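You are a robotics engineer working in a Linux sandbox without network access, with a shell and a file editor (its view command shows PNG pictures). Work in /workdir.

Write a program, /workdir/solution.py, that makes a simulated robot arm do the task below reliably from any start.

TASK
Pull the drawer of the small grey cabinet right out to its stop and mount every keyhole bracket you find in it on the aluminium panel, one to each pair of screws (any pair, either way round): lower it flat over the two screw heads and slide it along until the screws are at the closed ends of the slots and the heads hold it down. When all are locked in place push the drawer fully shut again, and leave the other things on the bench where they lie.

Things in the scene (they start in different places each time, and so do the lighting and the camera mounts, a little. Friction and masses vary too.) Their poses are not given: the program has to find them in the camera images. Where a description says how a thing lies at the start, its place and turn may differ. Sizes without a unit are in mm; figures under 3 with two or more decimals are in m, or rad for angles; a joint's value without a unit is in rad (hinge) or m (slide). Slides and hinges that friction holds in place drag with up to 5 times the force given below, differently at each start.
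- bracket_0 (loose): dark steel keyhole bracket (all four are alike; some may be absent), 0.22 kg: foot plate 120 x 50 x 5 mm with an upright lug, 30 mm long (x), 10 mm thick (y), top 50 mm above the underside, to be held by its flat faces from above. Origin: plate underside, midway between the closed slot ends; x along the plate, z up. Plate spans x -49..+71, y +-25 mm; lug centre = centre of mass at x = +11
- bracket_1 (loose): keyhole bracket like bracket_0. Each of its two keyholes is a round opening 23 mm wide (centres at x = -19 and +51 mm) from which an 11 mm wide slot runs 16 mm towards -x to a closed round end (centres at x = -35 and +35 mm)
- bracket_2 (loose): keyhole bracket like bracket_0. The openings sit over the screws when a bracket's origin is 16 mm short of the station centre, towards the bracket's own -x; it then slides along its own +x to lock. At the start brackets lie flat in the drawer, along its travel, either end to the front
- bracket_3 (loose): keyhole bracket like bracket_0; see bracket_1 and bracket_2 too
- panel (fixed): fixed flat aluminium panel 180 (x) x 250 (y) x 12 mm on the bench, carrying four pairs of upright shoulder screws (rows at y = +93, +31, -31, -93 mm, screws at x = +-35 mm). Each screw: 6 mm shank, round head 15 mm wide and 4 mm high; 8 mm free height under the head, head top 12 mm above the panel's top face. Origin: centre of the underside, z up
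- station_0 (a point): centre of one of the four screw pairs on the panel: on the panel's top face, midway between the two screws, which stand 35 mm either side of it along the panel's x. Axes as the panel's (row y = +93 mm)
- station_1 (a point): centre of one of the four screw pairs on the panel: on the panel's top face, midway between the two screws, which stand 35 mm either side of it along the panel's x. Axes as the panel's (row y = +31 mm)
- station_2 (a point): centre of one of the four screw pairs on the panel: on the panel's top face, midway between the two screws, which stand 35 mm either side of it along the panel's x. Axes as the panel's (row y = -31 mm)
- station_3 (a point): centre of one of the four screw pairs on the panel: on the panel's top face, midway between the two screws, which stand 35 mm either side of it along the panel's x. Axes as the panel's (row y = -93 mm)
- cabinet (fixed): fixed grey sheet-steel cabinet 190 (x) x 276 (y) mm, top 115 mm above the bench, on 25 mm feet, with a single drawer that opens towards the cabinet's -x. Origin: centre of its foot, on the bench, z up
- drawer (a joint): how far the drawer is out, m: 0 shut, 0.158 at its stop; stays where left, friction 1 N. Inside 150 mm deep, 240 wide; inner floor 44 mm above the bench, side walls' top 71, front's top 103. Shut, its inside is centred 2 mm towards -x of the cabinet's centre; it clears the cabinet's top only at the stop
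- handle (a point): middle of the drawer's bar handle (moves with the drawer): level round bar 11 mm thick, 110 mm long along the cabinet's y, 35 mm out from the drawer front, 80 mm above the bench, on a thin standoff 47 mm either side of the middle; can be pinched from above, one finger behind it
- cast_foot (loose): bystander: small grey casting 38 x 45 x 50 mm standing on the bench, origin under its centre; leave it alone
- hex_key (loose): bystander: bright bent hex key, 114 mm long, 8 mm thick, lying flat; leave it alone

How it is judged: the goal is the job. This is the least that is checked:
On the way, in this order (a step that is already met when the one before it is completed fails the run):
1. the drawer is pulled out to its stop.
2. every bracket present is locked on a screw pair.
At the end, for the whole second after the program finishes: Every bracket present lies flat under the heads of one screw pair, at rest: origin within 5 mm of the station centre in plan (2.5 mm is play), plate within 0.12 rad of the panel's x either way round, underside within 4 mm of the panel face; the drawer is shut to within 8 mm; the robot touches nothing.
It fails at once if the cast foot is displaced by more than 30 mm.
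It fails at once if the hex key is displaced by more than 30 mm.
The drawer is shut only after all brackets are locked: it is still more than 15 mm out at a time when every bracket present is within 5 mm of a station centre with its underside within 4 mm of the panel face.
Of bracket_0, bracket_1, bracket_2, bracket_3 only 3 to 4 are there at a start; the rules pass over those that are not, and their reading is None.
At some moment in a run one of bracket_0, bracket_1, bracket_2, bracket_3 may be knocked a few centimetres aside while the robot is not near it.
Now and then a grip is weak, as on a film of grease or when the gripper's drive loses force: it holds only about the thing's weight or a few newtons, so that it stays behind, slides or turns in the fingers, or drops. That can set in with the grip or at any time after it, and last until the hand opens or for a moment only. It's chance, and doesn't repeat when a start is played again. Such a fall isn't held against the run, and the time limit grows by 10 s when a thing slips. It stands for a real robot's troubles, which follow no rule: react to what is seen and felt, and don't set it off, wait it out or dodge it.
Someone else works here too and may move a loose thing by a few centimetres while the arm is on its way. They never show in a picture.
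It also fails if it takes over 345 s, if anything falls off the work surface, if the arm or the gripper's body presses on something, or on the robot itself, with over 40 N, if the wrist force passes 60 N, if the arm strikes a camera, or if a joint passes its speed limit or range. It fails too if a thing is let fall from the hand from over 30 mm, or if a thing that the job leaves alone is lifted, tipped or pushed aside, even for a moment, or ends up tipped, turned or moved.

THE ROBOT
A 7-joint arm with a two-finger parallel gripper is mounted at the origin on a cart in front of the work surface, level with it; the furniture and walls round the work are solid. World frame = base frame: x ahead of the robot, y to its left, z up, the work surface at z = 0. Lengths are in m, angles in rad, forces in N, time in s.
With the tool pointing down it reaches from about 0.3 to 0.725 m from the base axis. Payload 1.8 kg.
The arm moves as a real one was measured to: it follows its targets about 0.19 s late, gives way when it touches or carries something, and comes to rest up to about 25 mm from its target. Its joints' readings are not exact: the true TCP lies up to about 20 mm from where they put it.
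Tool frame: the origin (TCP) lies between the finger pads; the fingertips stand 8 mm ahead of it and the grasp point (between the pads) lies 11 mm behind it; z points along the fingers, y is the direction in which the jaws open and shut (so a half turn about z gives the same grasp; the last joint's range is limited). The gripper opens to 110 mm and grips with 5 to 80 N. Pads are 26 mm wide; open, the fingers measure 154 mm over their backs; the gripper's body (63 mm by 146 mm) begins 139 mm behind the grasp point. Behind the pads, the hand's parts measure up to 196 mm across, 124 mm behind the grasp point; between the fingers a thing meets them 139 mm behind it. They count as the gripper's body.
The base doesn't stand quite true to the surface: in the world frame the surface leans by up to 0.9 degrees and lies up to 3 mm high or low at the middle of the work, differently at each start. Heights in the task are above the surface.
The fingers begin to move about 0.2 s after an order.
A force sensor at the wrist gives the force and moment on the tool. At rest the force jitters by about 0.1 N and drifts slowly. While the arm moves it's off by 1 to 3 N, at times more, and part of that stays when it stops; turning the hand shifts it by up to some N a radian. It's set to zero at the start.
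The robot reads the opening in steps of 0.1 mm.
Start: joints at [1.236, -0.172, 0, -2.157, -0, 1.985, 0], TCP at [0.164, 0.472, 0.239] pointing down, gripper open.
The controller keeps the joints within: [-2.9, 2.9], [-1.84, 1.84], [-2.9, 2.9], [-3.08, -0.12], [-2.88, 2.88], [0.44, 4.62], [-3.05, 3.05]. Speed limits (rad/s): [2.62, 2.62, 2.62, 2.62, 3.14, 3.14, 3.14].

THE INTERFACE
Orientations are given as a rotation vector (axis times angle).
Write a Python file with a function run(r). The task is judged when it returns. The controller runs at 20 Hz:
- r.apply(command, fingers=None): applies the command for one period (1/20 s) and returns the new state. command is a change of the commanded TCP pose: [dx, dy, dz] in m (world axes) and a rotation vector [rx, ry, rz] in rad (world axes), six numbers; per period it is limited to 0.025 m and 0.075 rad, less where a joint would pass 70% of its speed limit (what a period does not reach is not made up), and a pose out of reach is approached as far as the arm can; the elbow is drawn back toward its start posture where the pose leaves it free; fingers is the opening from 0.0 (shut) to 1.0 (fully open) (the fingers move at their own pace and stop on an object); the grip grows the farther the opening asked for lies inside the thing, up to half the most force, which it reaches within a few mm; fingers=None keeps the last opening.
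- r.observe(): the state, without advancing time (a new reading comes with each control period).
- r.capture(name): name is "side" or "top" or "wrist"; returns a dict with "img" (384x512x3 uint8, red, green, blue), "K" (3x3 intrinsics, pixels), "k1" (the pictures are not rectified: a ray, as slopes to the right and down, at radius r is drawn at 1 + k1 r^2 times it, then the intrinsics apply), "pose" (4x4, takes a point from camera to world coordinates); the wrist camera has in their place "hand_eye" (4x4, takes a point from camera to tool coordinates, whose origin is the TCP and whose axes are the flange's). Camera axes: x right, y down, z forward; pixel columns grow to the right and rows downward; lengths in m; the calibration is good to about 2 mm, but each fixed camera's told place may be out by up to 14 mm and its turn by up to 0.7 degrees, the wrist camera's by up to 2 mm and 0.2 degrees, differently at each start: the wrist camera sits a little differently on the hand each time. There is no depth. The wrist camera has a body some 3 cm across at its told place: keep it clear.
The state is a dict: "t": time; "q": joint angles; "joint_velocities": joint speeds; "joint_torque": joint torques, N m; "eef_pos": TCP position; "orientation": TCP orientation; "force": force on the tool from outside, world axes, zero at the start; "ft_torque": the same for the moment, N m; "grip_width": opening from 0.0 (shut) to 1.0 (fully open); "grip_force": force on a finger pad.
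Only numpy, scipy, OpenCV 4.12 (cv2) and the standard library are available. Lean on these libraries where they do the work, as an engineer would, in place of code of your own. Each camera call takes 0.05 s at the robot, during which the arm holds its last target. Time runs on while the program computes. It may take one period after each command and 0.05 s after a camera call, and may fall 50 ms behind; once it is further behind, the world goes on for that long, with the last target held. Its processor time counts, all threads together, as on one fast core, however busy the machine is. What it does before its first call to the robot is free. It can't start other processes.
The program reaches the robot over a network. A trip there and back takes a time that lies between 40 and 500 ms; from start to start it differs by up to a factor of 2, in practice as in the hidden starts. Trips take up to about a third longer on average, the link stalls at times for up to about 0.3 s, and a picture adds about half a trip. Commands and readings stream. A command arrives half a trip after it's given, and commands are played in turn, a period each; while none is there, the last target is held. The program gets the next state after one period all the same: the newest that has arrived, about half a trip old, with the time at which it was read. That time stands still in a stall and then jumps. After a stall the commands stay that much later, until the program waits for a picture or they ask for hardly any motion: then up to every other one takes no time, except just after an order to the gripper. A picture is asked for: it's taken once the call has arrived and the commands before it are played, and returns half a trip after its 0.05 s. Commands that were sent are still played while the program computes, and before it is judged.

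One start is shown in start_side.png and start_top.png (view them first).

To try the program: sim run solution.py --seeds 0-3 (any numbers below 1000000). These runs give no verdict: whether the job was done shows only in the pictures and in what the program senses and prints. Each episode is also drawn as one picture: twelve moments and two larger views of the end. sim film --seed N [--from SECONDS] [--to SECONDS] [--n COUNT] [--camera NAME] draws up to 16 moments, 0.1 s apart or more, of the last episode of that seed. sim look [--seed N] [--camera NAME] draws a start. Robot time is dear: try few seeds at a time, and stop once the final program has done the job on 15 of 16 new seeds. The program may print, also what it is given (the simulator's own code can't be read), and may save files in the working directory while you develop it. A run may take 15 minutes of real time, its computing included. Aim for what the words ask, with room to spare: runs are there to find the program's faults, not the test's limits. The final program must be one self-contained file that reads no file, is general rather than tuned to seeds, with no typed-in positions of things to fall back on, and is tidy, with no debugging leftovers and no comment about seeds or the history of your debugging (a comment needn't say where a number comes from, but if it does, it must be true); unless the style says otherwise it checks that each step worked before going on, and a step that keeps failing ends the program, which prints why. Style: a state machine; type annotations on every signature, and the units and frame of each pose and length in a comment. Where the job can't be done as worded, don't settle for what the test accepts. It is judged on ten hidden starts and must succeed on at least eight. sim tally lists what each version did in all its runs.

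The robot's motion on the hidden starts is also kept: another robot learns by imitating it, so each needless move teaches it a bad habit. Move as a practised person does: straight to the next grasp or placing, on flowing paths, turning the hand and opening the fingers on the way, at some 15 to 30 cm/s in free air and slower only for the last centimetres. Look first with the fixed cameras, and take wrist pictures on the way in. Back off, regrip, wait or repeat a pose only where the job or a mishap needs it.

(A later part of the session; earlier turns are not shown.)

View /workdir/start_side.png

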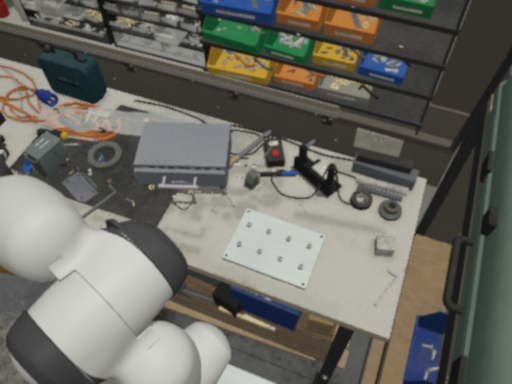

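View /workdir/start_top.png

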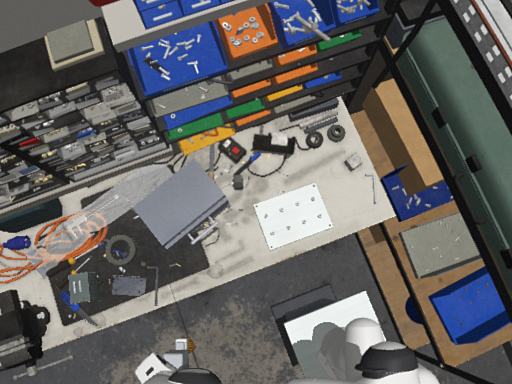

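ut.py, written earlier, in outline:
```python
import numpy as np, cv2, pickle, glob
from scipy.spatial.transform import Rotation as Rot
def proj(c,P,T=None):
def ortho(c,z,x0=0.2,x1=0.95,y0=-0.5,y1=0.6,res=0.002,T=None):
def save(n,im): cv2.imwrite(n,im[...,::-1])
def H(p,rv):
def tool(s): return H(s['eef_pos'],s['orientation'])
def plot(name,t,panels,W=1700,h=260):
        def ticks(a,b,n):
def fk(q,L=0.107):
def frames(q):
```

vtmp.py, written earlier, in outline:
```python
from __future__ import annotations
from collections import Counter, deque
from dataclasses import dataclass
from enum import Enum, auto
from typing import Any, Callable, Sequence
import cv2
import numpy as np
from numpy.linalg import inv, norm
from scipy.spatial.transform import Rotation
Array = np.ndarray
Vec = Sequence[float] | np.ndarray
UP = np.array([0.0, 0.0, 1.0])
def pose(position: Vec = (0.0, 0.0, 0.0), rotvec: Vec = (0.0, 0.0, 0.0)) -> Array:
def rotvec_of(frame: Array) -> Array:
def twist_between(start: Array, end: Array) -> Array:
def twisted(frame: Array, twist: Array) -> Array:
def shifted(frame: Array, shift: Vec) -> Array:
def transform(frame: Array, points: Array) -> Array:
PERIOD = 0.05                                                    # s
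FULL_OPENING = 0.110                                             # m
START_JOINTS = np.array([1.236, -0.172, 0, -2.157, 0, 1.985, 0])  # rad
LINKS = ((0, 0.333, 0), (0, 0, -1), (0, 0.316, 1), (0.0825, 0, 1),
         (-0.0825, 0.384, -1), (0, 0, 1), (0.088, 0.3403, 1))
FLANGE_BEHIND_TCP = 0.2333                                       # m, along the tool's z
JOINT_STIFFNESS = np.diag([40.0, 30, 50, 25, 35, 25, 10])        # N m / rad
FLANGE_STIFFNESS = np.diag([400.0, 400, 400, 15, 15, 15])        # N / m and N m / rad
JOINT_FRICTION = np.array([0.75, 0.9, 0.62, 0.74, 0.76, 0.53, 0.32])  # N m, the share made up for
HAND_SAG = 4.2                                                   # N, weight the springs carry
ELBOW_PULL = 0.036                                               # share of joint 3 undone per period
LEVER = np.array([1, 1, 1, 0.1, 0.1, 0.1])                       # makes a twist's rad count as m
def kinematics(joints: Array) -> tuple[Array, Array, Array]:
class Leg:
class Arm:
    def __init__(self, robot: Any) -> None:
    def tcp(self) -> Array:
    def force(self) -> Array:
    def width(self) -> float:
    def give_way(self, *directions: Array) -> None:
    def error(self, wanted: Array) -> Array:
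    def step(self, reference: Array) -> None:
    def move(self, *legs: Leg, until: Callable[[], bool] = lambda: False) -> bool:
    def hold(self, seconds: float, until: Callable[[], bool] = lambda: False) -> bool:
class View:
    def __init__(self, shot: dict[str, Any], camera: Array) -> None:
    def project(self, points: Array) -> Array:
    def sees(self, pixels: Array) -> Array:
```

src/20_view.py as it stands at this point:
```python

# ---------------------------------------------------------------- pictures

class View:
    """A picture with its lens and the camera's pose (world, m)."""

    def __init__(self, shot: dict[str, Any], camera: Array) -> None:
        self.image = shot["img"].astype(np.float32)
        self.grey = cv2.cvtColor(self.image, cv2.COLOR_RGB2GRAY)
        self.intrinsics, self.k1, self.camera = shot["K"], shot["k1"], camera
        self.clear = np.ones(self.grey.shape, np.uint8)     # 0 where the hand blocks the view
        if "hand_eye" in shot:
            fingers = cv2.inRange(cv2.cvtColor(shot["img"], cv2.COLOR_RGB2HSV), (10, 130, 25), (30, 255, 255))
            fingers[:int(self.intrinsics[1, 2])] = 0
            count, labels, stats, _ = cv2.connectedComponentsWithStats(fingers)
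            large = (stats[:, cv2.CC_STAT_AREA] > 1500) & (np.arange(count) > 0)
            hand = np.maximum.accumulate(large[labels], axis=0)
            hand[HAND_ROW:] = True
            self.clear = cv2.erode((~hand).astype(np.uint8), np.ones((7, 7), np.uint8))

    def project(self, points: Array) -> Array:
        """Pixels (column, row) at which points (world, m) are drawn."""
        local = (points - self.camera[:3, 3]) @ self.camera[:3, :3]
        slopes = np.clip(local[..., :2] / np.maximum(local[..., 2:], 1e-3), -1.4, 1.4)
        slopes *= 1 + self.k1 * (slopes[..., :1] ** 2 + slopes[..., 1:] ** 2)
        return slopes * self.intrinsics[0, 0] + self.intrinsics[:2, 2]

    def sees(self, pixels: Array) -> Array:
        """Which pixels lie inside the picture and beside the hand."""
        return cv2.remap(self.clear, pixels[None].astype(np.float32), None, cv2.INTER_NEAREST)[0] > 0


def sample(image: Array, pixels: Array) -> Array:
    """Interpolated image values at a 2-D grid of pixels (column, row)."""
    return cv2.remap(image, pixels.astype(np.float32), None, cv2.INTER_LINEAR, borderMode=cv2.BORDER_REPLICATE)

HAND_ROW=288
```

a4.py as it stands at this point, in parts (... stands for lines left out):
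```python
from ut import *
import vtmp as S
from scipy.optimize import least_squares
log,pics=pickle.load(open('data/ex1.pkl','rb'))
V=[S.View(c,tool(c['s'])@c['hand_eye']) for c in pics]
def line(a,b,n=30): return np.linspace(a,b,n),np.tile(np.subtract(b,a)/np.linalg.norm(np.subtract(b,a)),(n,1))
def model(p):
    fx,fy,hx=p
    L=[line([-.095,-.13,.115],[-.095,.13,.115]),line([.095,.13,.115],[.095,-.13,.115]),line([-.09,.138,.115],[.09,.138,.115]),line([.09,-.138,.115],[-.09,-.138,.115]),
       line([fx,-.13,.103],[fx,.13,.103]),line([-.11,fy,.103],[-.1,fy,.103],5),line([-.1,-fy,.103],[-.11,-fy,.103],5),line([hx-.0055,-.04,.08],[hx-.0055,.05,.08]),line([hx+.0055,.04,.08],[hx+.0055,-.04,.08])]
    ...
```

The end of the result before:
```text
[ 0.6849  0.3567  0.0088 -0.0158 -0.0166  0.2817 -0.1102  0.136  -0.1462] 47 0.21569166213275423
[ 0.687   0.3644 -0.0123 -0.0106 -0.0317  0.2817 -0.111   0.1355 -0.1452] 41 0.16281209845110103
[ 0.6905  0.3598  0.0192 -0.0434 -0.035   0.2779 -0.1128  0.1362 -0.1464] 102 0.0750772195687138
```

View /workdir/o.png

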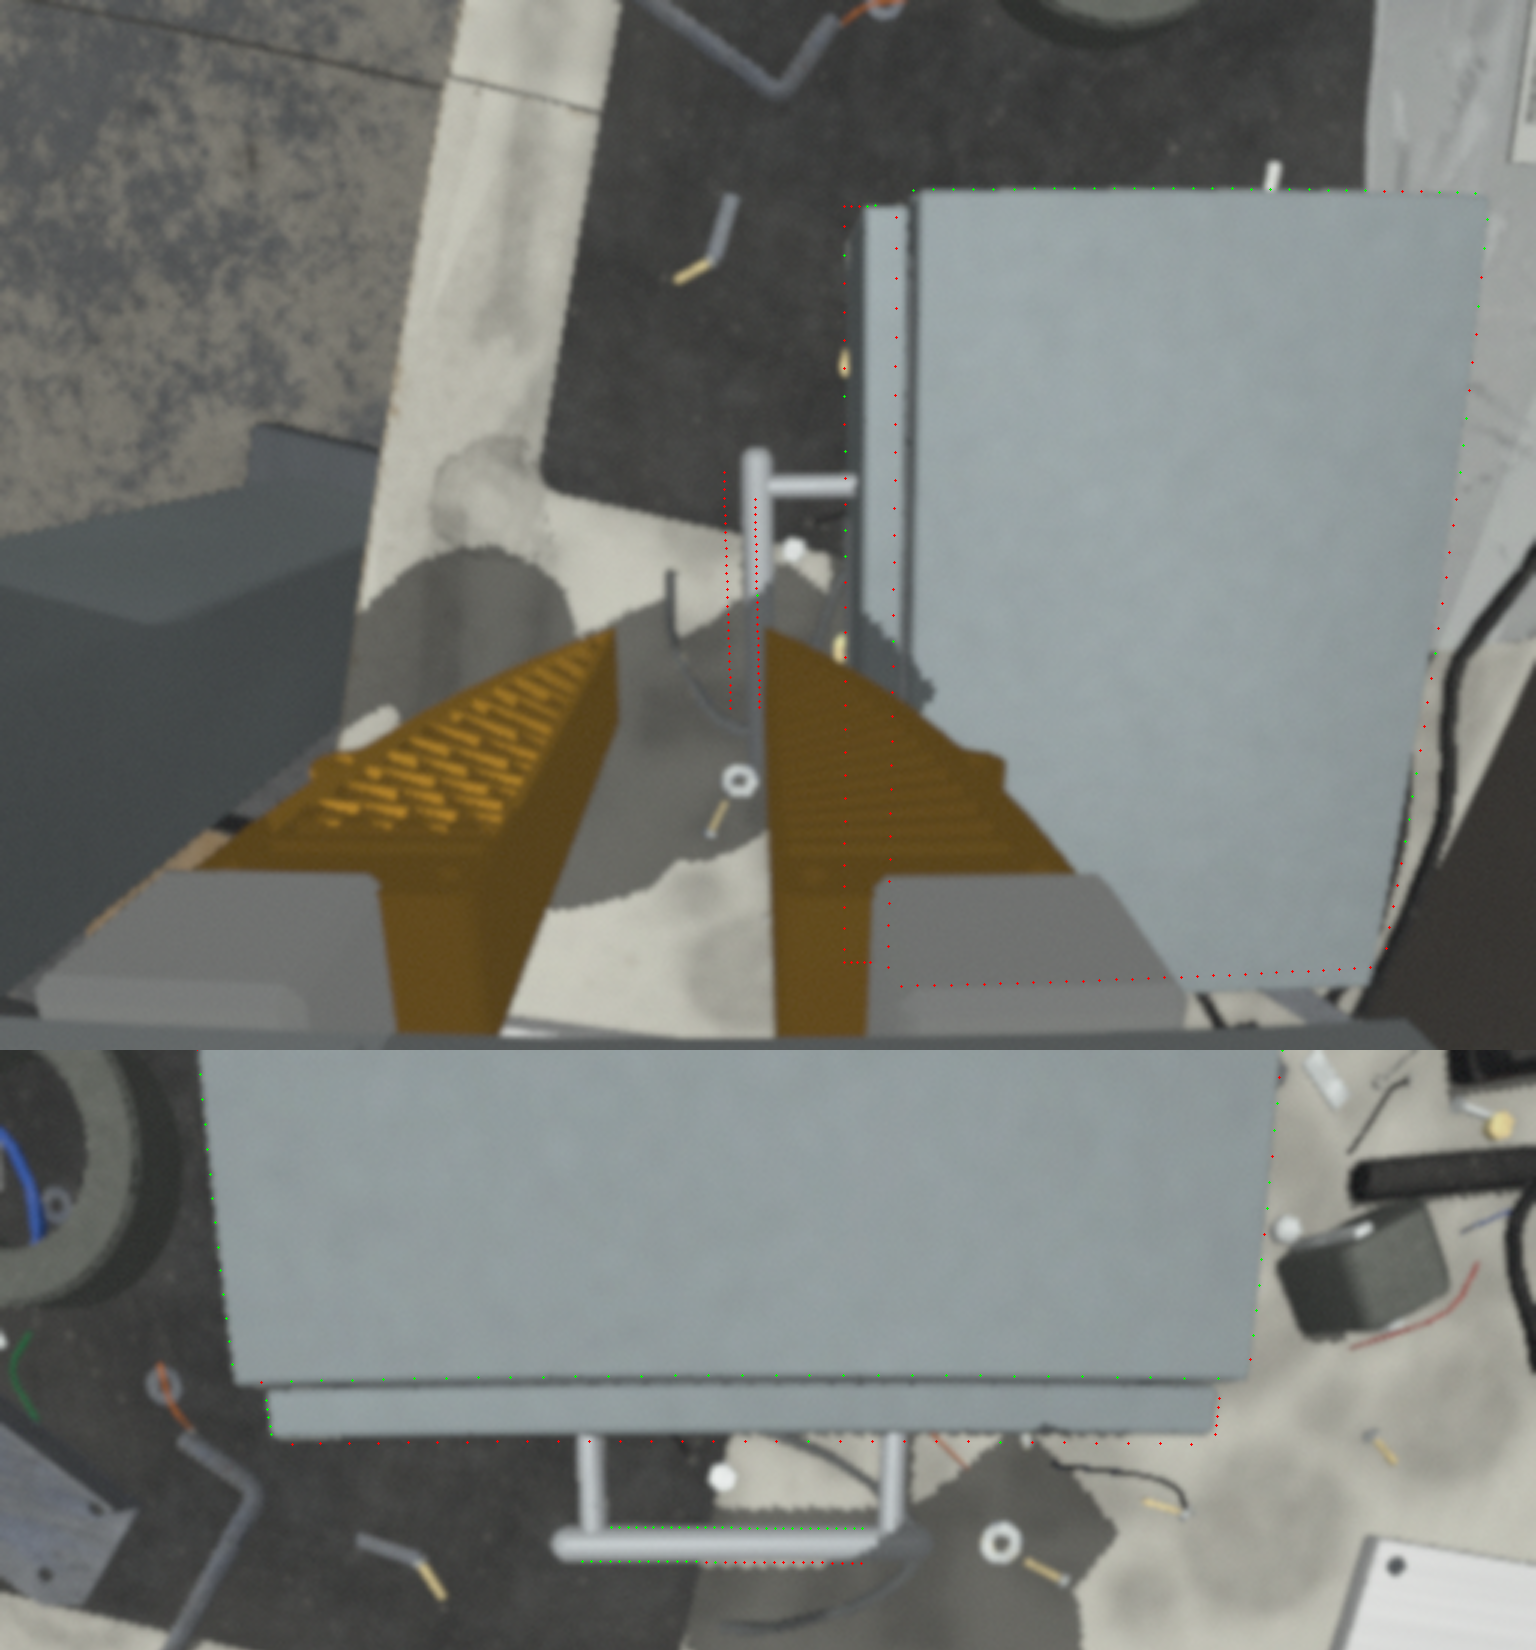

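```bash
cd /workdir; python3 - <<'E'
s=open('src/20_view.py').read().replace("\nHAND_ROW=288\n","")
s=s.replace("class View:","HAND_ROW = 288      # wrist pictures show mostly the hand below this pixel row\n\n\nclass View:")
s=s.replace("        self.clear = np.ones(","""        shade = cv2.GaussianBlur(np.log(self.grey + 8), (0, 0), 1.0)
        dx, dy = cv2.Sobel(shade, -1, 1, 0, scale=1 / 8), cv2.Sobel(shade, -1, 0, 1, scale=1 / 8)
        size = cv2.magnitude(dx, dy) + 0.02
        self.slope = cv2.merge([dx / size, dy / size])      # towards the brighter side, length below 1
        self.clear = np.ones(""")
s+='''

# An outline is an array with a row for each edge sample, in the thing's frame: its place (m), a unit
# vector pointing out across the edge, and +1 / -1 / 0 for a brighter / darker / unknown outside.

def line(start: Vec, end: Vec, outward: Vec, outside: int, spacing: float = 8.0) -> Array:
    """Outline of a straight edge; ends and spacing in mm, in the thing's frame."""
    count = max(2, round(norm(np.subtract(end, start)) / spacing) + 1)
    return np.c_[np.linspace(start, end, count) / 1000, np.tile([*outward, outside], (count, 1))]


def arc(centre: Vec, radius: float, degrees: Vec) -> Array:
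    """Outline of a bright hole's level rim; centre and radius in mm, in the thing's frame."""
    radial = np.c_[np.cos(np.radians(degrees)), np.sin(np.radians(degrees)), np.zeros(len(degrees))]
    return np.c_[(centre + radius * radial) / 1000, -radial, np.ones(len(radial))]


def draw(view: View, outline: Array, frame: Array) -> tuple[Array, Array, Array]:
    """Pixels and outward pixel normals of an outline at a pose (world, m), and how the pixels
    move with a small shift (m) and turn (rad) of the thing in its own frame."""
    points = outline[:, :3]
    along = np.cross(UP, outline[:, 3:6])
    moves = [0 * points, along, *(0 * points + axis for axis in np.eye(3)),
             *np.cross(np.eye(3)[:, None], points)]
    pixels = view.project(transform(frame, points + 1e-4 * np.array(moves)))
    rates = (pixels[1:] - pixels[0]) / 1e-4
    normals = rates[0] @ [[0, 1], [-1, 0]]
    normals /= norm(normals, axis=1, keepdims=True) + 1e-9
    return pixels[0], normals, rates[1:]


def agreement(view: View, outline: Array, pixels: Array, normals: Array) -> Array:
    """How well (-1..1) the picture shows each edge sample, for each row of trial pixels."""
    slope = sample(view.slope, pixels)
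    nx, ny = normals.T.astype(np.float32)
    across, along = slope[..., 0] * nx + slope[..., 1] * ny, slope[..., 0] * ny - slope[..., 1] * nx
    return np.where(outline[:, 6] == 0, abs(across), across * outline[:, 6].astype(np.float32)) - abs(along) / 2


def search(view: View, outline: Array, guesses: Sequence[Array], reach: float, step: float) -> tuple[float, Array]:
    """Best score and pose (world, m) with the guesses slid up to `reach` (m) along their x and y."""
    ticks = np.arange(-reach, reach + step / 2, step, dtype=np.float32)
    slides = np.stack(np.meshgrid(ticks, ticks), -1).reshape(-1, 2)
    best = (-1.0, guesses[0])
    for guess in guesses:
        pixels, normals, rates = draw(view, outline, guess)
        seen = view.sees(pixels)
        if seen.sum() < 15:
            continue
        trials = np.tensordot(slides, rates[:2, seen].astype(np.float32), 1) + pixels[seen].astype(np.float32)
        scores = agreement(view, outline[seen], trials, normals[seen]).mean(1)
        if scores.max() > best[0]:
            best = (float(scores.max()), guess @ pose([*slides[scores.argmax()], 0]))
    return best


def fit(view: View, outline: Array, guess: Array, doubt: Vec, reaches: Vec = (4, 2.5, 1.5)) -> tuple[float, Array]:
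    """Snap an outline to the picture: the share of it that is found, and its pose (world, m).

    `doubt` is how far the guess may be out along and about its own axes (m and rad);
    `reaches` is how far each round looks for edges (pixels)."""
    frame, total, prior = guess, np.zeros(6), np.diag(1 / np.square(doubt))
    found = 0.0
    for reach in reaches:
        pixels, normals, rates = draw(view, outline, frame)
        seen = view.sees(pixels)
        offsets = np.arange(-reach - 1, reach + 1.1, 0.25)
        profile = sample(view.grey, pixels[:, None] + normals[:, None] * offsets[:, None])
        rise, offsets = profile[:, 8:] - profile[:, :-8], offsets[4:-4]
        rise = cv2.blur(np.where(outline[:, 6:] == 0, abs(rise), rise * outline[:, 6:]), (3, 1))
        peaks = (rise[:, 1:-1] > rise[:, :-2]) & (rise[:, 1:-1] >= rise[:, 2:])
        peaks &= rise[:, 1:-1] > 1.5 + 0.03 * profile.mean(1, keepdims=True)
        merit = peaks * rise[:, 1:-1] * np.exp(-(offsets[1:-1] / reach) ** 2)
        usable = seen & peaks.any(1)
        gaps = offsets[1:-1][merit.argmax(1)][usable]
        jacobian = (rates * normals).sum(2).T[usable]
        change = np.zeros(6)
        for scale in np.geomspace(reach, max(0.4, reach / 4), 5):
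            weighted = jacobian.T / (1 + ((gaps - jacobian @ change) / scale) ** 2) ** 2 / EDGE_NOISE ** 2
            change = np.linalg.solve(weighted @ jacobian + prior, weighted @ gaps - prior @ total)
        frame, total = frame @ pose(change[:3], change[3:]), total + change
        found = np.sum(abs(gaps - jacobian @ change) < 0.7) / max(seen.sum(), 25)
    return float(found), frame

EDGE_NOISE=0.5
'''
open('src/20_view.py','w').write(s)
open('src/30_cab.py','w').write('''
CABINET_OUTLINE = np.vstack([
    line((-95, -132, 115), (-95, 132, 115), (-1, 0, 0), -1), line((95, -132, 115), (95, 132, 115), (1, 0, 0), 0, 12),
    *(line((-90, s * 138, 115), (90, s * 138, 115), (0, s, 0), 0) for s in (-1, 1))])
FRONT_OUTLINE = np.vstack([
    line((-111, -130, 103), (-111, 130, 103), (-1, 0, 0), 0),
    *(line((-107, s * 135, 103), (-101, s * 135, 103), (0, s, 0), 0, 2) for s in (-1, 1)),
    *(line((-146 + s * 5.5, -40, 80), (-146 + s * 5.5, 40, 80), (s, 0, 0), 0, 5) for s in (-1, 1)),
    *(line((-136, y + s * 4, 80), (-118, y + s * 4, 80), (0, s, 0), 0, 5) for s in (-1, 1) for y in (-47, 47))])
''')
E
cat >> ut.py <<'E'
def overlay(S,v,items,z=3,box=None,gain=1):
    im=cv2.resize(np.clip(255*(v.image/255)**(1/gain),0,255).astype(np.uint8),None,fx=z,fy=z,interpolation=cv2.INTER_CUBIC)
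    for o,T in items:
        uv=v.project(S.transform(T,o[:,:3]))
        for p,k in zip(uv,v.sees(uv)): cv2.circle(im,tuple(np.round((p*z+(z-1)/2)*8).astype(int).tolist()),9,(0,255,0) if k else(255,0,0),-1,cv2.LINE_AA,3)
    return im if box is None else im[box[1]*z:box[3]*z,box[0]*z:box[2]*z]
E
cat src/00_head.py src/10_arm.py src/20_view.py src/30_cab.py > vtmp.py; cat > a4.py <<'E'
from ut import *
import vtmp as S,time
log,pics=pickle.load(open('data/ex1.pkl','rb'))
O=np.vstack([S.CABINET_OUTLINE,S.FRONT_OUTLINE]); ims=[]
for c in pics[:4]:
    t=time.process_time(); v=S.View(c,tool(c['s'])@c['hand_eye']); t1=time.process_time()
    sc,T=S.search(v,O,[S.pose([.663,.36,z],[0,0,.27+y]) for z in(-.012,0,.012) for y in(-.04,0,.04)],.045,.003); t2=time.process_time()
    f,T=S.fit(v,O,T,[.01,.01,.01,.02,.02,.05],(5,3,2,1.5)); print(sc,f,T[:3,3],S.rotvec_of(T),S.transform(T,np.array([-.146,0,.08])),t1-t,t2-t1,time.process_time()-t2)
    ims.append(overlay(S,v,[(O,T)],2))
save('o.png',np.vstack([np.hstack(ims[:2]),np.hstack(ims[2:])]))
E
OMP_NUM_THREADS=1 python3 a4.py
```

View /workdir/o.png

```text
0.5632664561271667 0.6271186440677966 [0.6982 0.3582 0.0125] [ 0.0002 -0.0076  0.2987] [0.5581 0.3152 0.0914] 0.019191636999999984 0.03523755300000003 0.003966733
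0.5650045871734619 0.5416666666666666 [0.6895 0.3583 0.0139] [-0.0035 -0.0029  0.2874] [0.5492 0.3171 0.0935] 0.012962989000000036 0.030927574999999985 0.004318723000000024
0.5567266941070557 0.6781609195402298 [0.6895 0.359  0.0161] [-0.0011 -0.0151  0.2864] [0.5483 0.3176 0.0939] 0.012895159999999906 0.02677514000000003 0.004004282999999997
0.6333106160163879 0.7785234899328859 [0.6896 0.3606 0.0183] [-0.0144 -0.0237  0.2789] [0.5472 0.3213 0.0952] 0.007939245999999955 0.030550473000000022 0.004310153000000039
```

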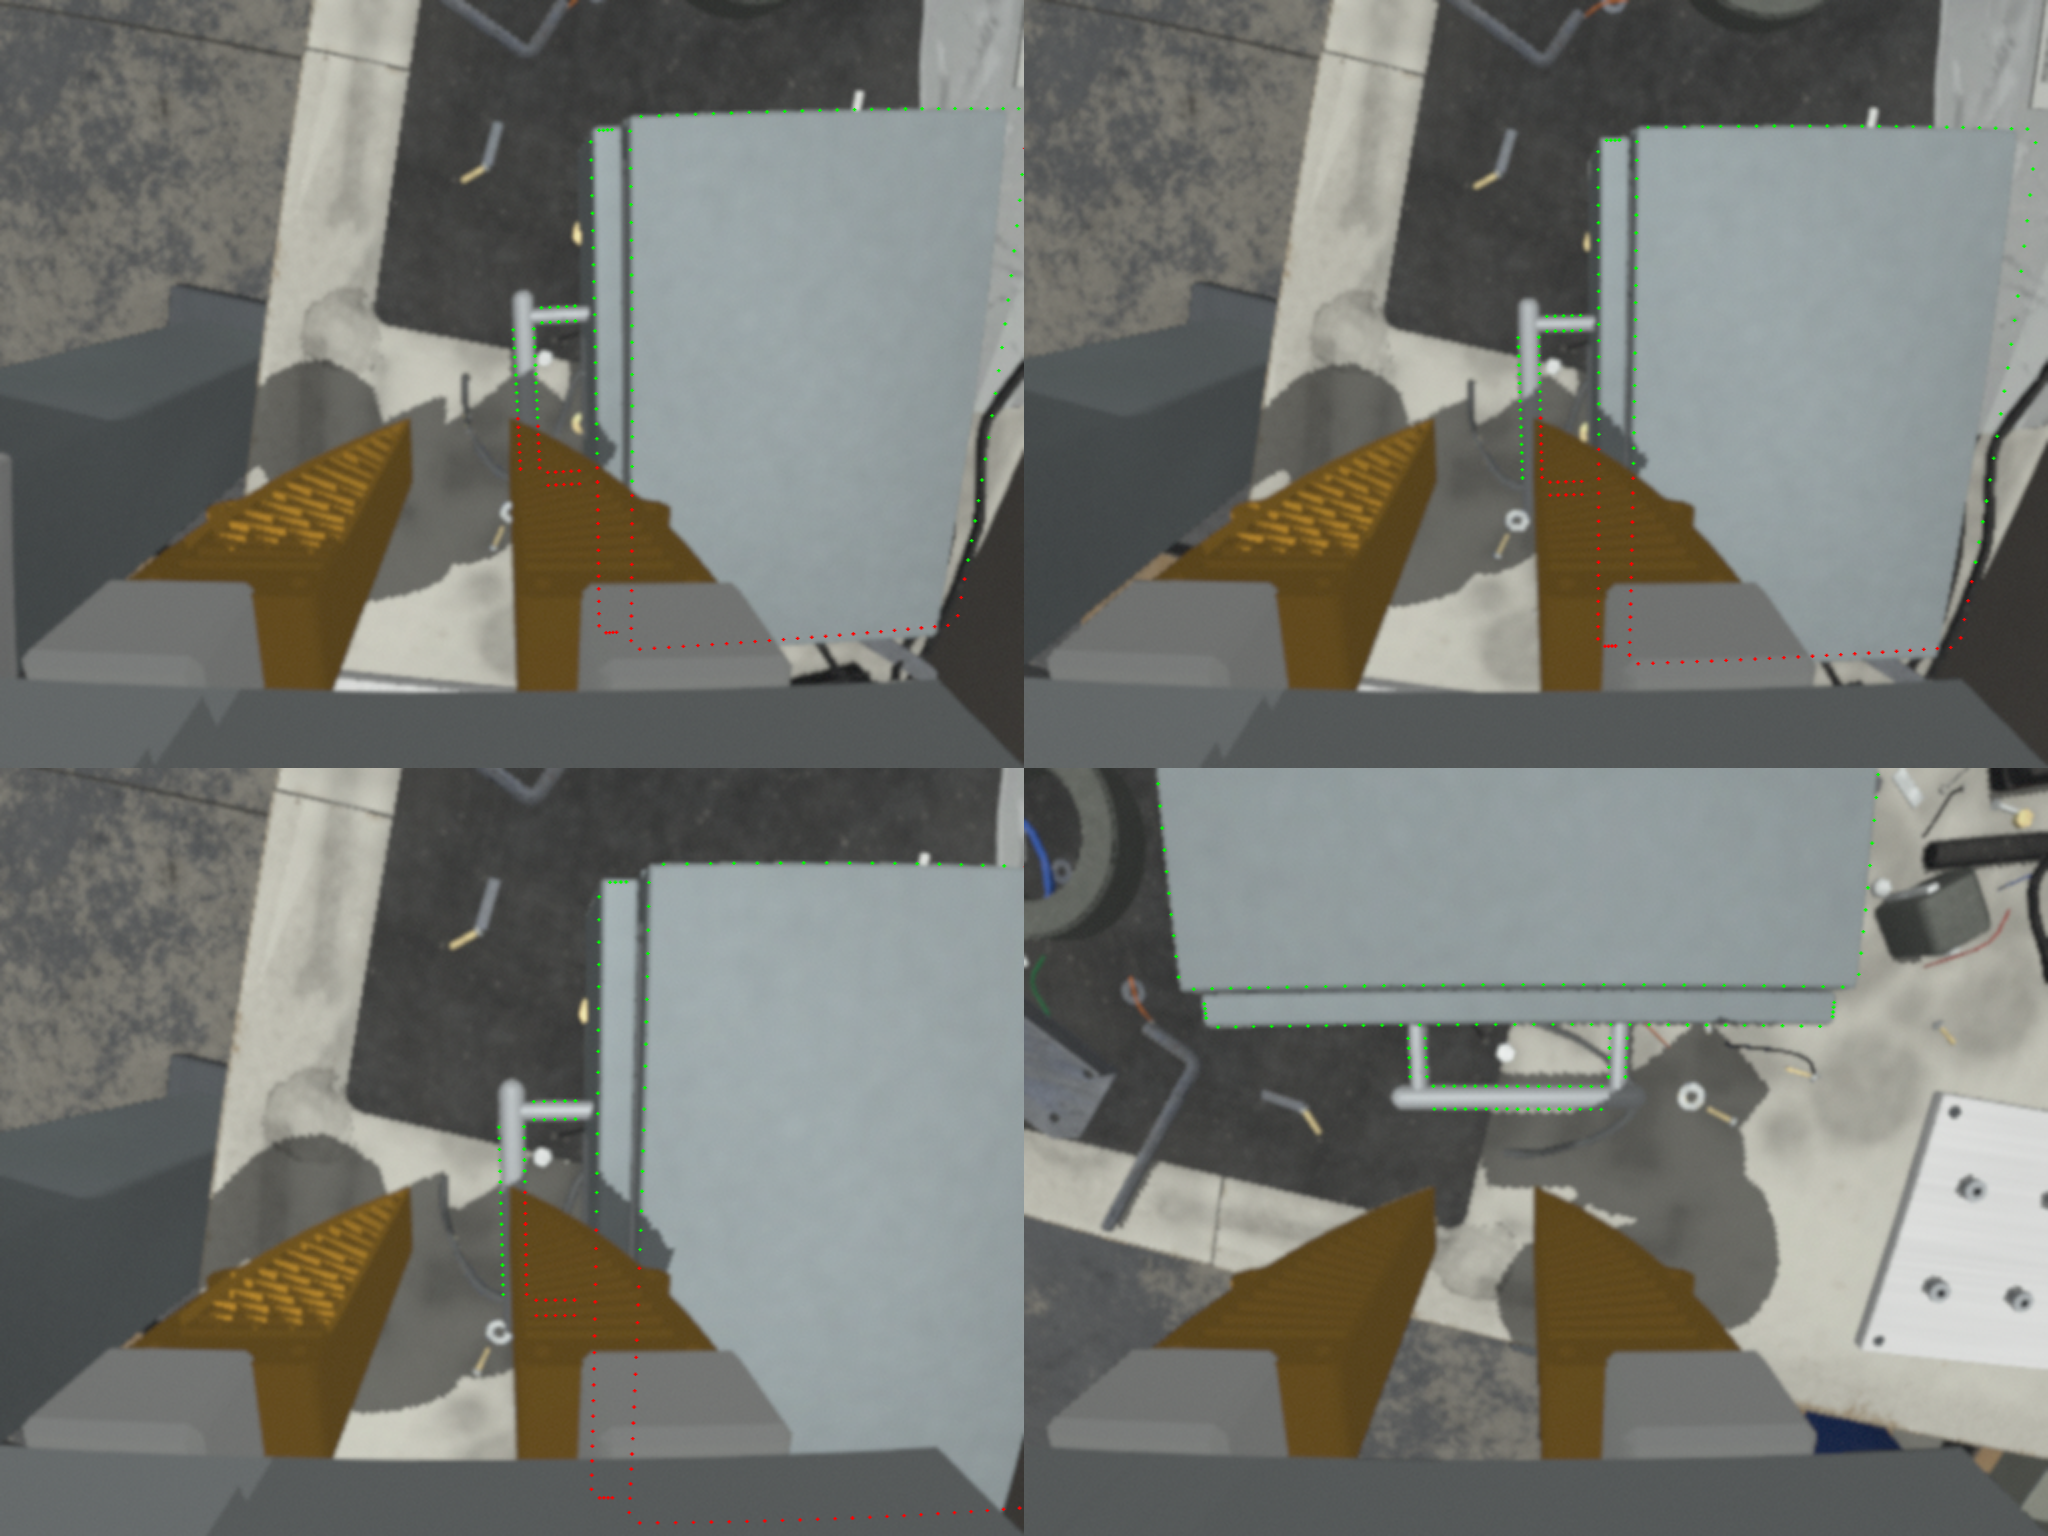

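```bash
cd /workdir; cat > src/30_cab.py <<'E'

CABINET_OUTLINE = np.vstack([
    line((-85, -132, 115), (-85, 132, 115), (-1, 0, 0), -1), line((95, -132, 115), (95, 132, 115), (1, 0, 0), 0, 12),
    *(line((-80, s * 138, 115), (90, s * 138, 115), (0, s, 0), 0) for s in (-1, 1))])
FRONT_OUTLINE = np.vstack([
    line((-101, -130, 103), (-101, 130, 103), (-1, 0, 0), 0),
    *(line((-97, s * 135, 103), (-91, s * 135, 103), (0, s, 0), 0, 2) for s in (-1, 1)),
    *(line((-136 + s * 5.5, -40, 80), (-136 + s * 5.5, 40, 80), (s, 0, 0), 0, 5) for s in (-1, 1)),
    *(line((-126, y + s * 4, 80), (-108, y + s * 4, 80), (0, s, 0), 0, 5) for s in (-1, 1) for y in (-47, 47))])
E
cat > rec.py <<'E'

import pickle
class Rec:
    def __init__(s,r): s.r=r; s.log=[]; s.pics=[]; s.arm=None; s.tag=''
    def observe(s): return s.r.observe()
    def apply(s,c,f=None):
        st=s.r.apply(c,f); a=s.arm
        s.log.append(dict(st,ref=a.reference,cmd=a.commanded,trim=a.trim,drag=a.drag,push=a.push,tag=s.tag)); return st
    def capture(s,n):
        b=s.r.observe(); c=s.r.capture(n); s.pics.append(dict(c,before=b,s=s.r.observe(),name=n,tag=s.tag,k=len(s.log))); return c
    def save(s,n): pickle.dump((s.log,s.pics),open(n,'wb'))
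E
cat src/00_head.py src/10_arm.py src/20_view.py src/30_cab.py rec.py > ex2.py; cat >> ex2.py <<'E'
DOWN=pose(rotvec=[np.pi,0,0])
def run(r0):
    r=Rec(r0); a=r.arm=Arm(r)
    try: go(r,a)
    finally: r.save('data/ex2.pkl')
def go(r,a):
    np.set_printoptions(precision=4,suppress=True)
    def look():
        c=r.capture('wrist'); a.state=r.observe(); a.history.extend([a.reference]*5); return View(c,a.tcp@c['hand_eye'])
    O=np.vstack([CABINET_OUTLINE,FRONT_OUTLINE]); C=pose([.663,.36,0],[0,0,.27])
    hp=lambda dx,z,y=np.pi/2:C@pose([-.136+dx,0,z],[0,0,y])@DOWN
    a.opening=.028
    a.move(Leg(hp(0,.17))); a.hold(.2); v=look()
    sc,C=search(v,O,[C@pose([0,0,z],[0,0,y]) for z in(-.012,0,.012) for y in(-.04,0,.04)],.045,.003)
    f,C=fit(v,O,C,[.01,.01,.01,.02,.02,.05],(5,3,2,1.5)); print(sc,f,C[:3,3],rotvec_of(C))
    f0=a.force
    a.move(Leg(hp(0,.115),.15)); a.hold(.2); look()
    a.move(Leg(hp(0,.076),.08),until=lambda:norm(a.force-f0)>8); a.hold(.1)
    a.opening=0; a.hold(.6); look(); print(a.width,a.state['grip_force'],a.force-f0)
    a.give_way(*C[:3,:3].T)
    a.move(Leg(hp(-.15,.076),.15),Leg(hp(-.20,.076),.04),until=lambda:norm(a.force-f0)>14); a.hold(.2); look()
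    a.move(Leg(shifted(a.reference,a.tcp[:3,3]-a.reference[:3,3]),.2)); a.opening=.028; a.hold(.4); a.give_way()
    a.move(Leg(hp(-.158,.135),.2),Leg(hp(-.024,.15,0),overlap=.2)); a.hold(.3); look(); r.capture('top'); r.capture('side')
    a.move(Leg(C@pose([-.16,-.09,.125])@DOWN)); a.hold(.3); look()
E
sim run ex2.py --seeds 0
cat > pl.py <<'E'
from ut import *
import sys
log,pics=pickle.load(open(sys.argv[1],'rb'))[:2]
if len(sys.argv)>2: log=[l for l in log if float(sys.argv[2])<l['t']<float(sys.argv[3])]
g=lambda k:np.array([l[k] for l in log]); t=g('t'); R=g('ref')
re=(Rot.from_rotvec(g('orientation'))*Rot.from_matrix(R[:,:3,:3]).inv()).as_rotvec()
v=np.array([np.linalg.norm((fk(l['q'],.3403)[1]@l['joint_velocities'])[:3]) for l in log])
plot('p.png',t,[('z ref, z',np.c_[R[:,2,3],g('eef_pos')[:,2]]),('speed',v),('err mm',np.clip(1e3*(g('eef_pos')-R[:,:3,3]),-15,15)),('rot err',np.clip(re,-.05,.05)),('F',g('force')),('M',g('ft_torque')),('grip mm,N',np.c_[np.minimum(g('grip_width')*110,45),g('grip_force')]),('trim',g('trim')[:,:3]*1e3)],h=200)
E
python3 pl.py data/ex2.pkl; python3 -c "
from ut import *
log,pics=pickle.load(open('data/ex2.pkl','rb'))
ims=[cv2.resize(pics[i]['img'],None,fx=1.8,fy=1.8,interpolation=cv2.INTER_CUBIC) for i in (2,3,4,7,5,6)]
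save('o.png',np.vstack([np.hstack(ims[i:i+2]) for i in range(0,6,2)]))
"
```

View /workdir/o.png

View /workdir/p.png

```text
seed 0: ran (14.77 s)
  peaks (forces smoothed over 0.04 s; joint_speed as a share of its limit): {'wrist_N': 20.49, 'joint_speed': 0.37}
  printed:
    0.5288448929786682 0.6752136752136753 [0.6775 0.3602 0.0137] [0.0046 0.0036 0.2942]
    0.0075974660633484166 39.98008221387863 [-3.8575 -0.2661  1.526 ]
seed 0 drawn, picture: /workdir/pics/film_14_0.png
1 run
```

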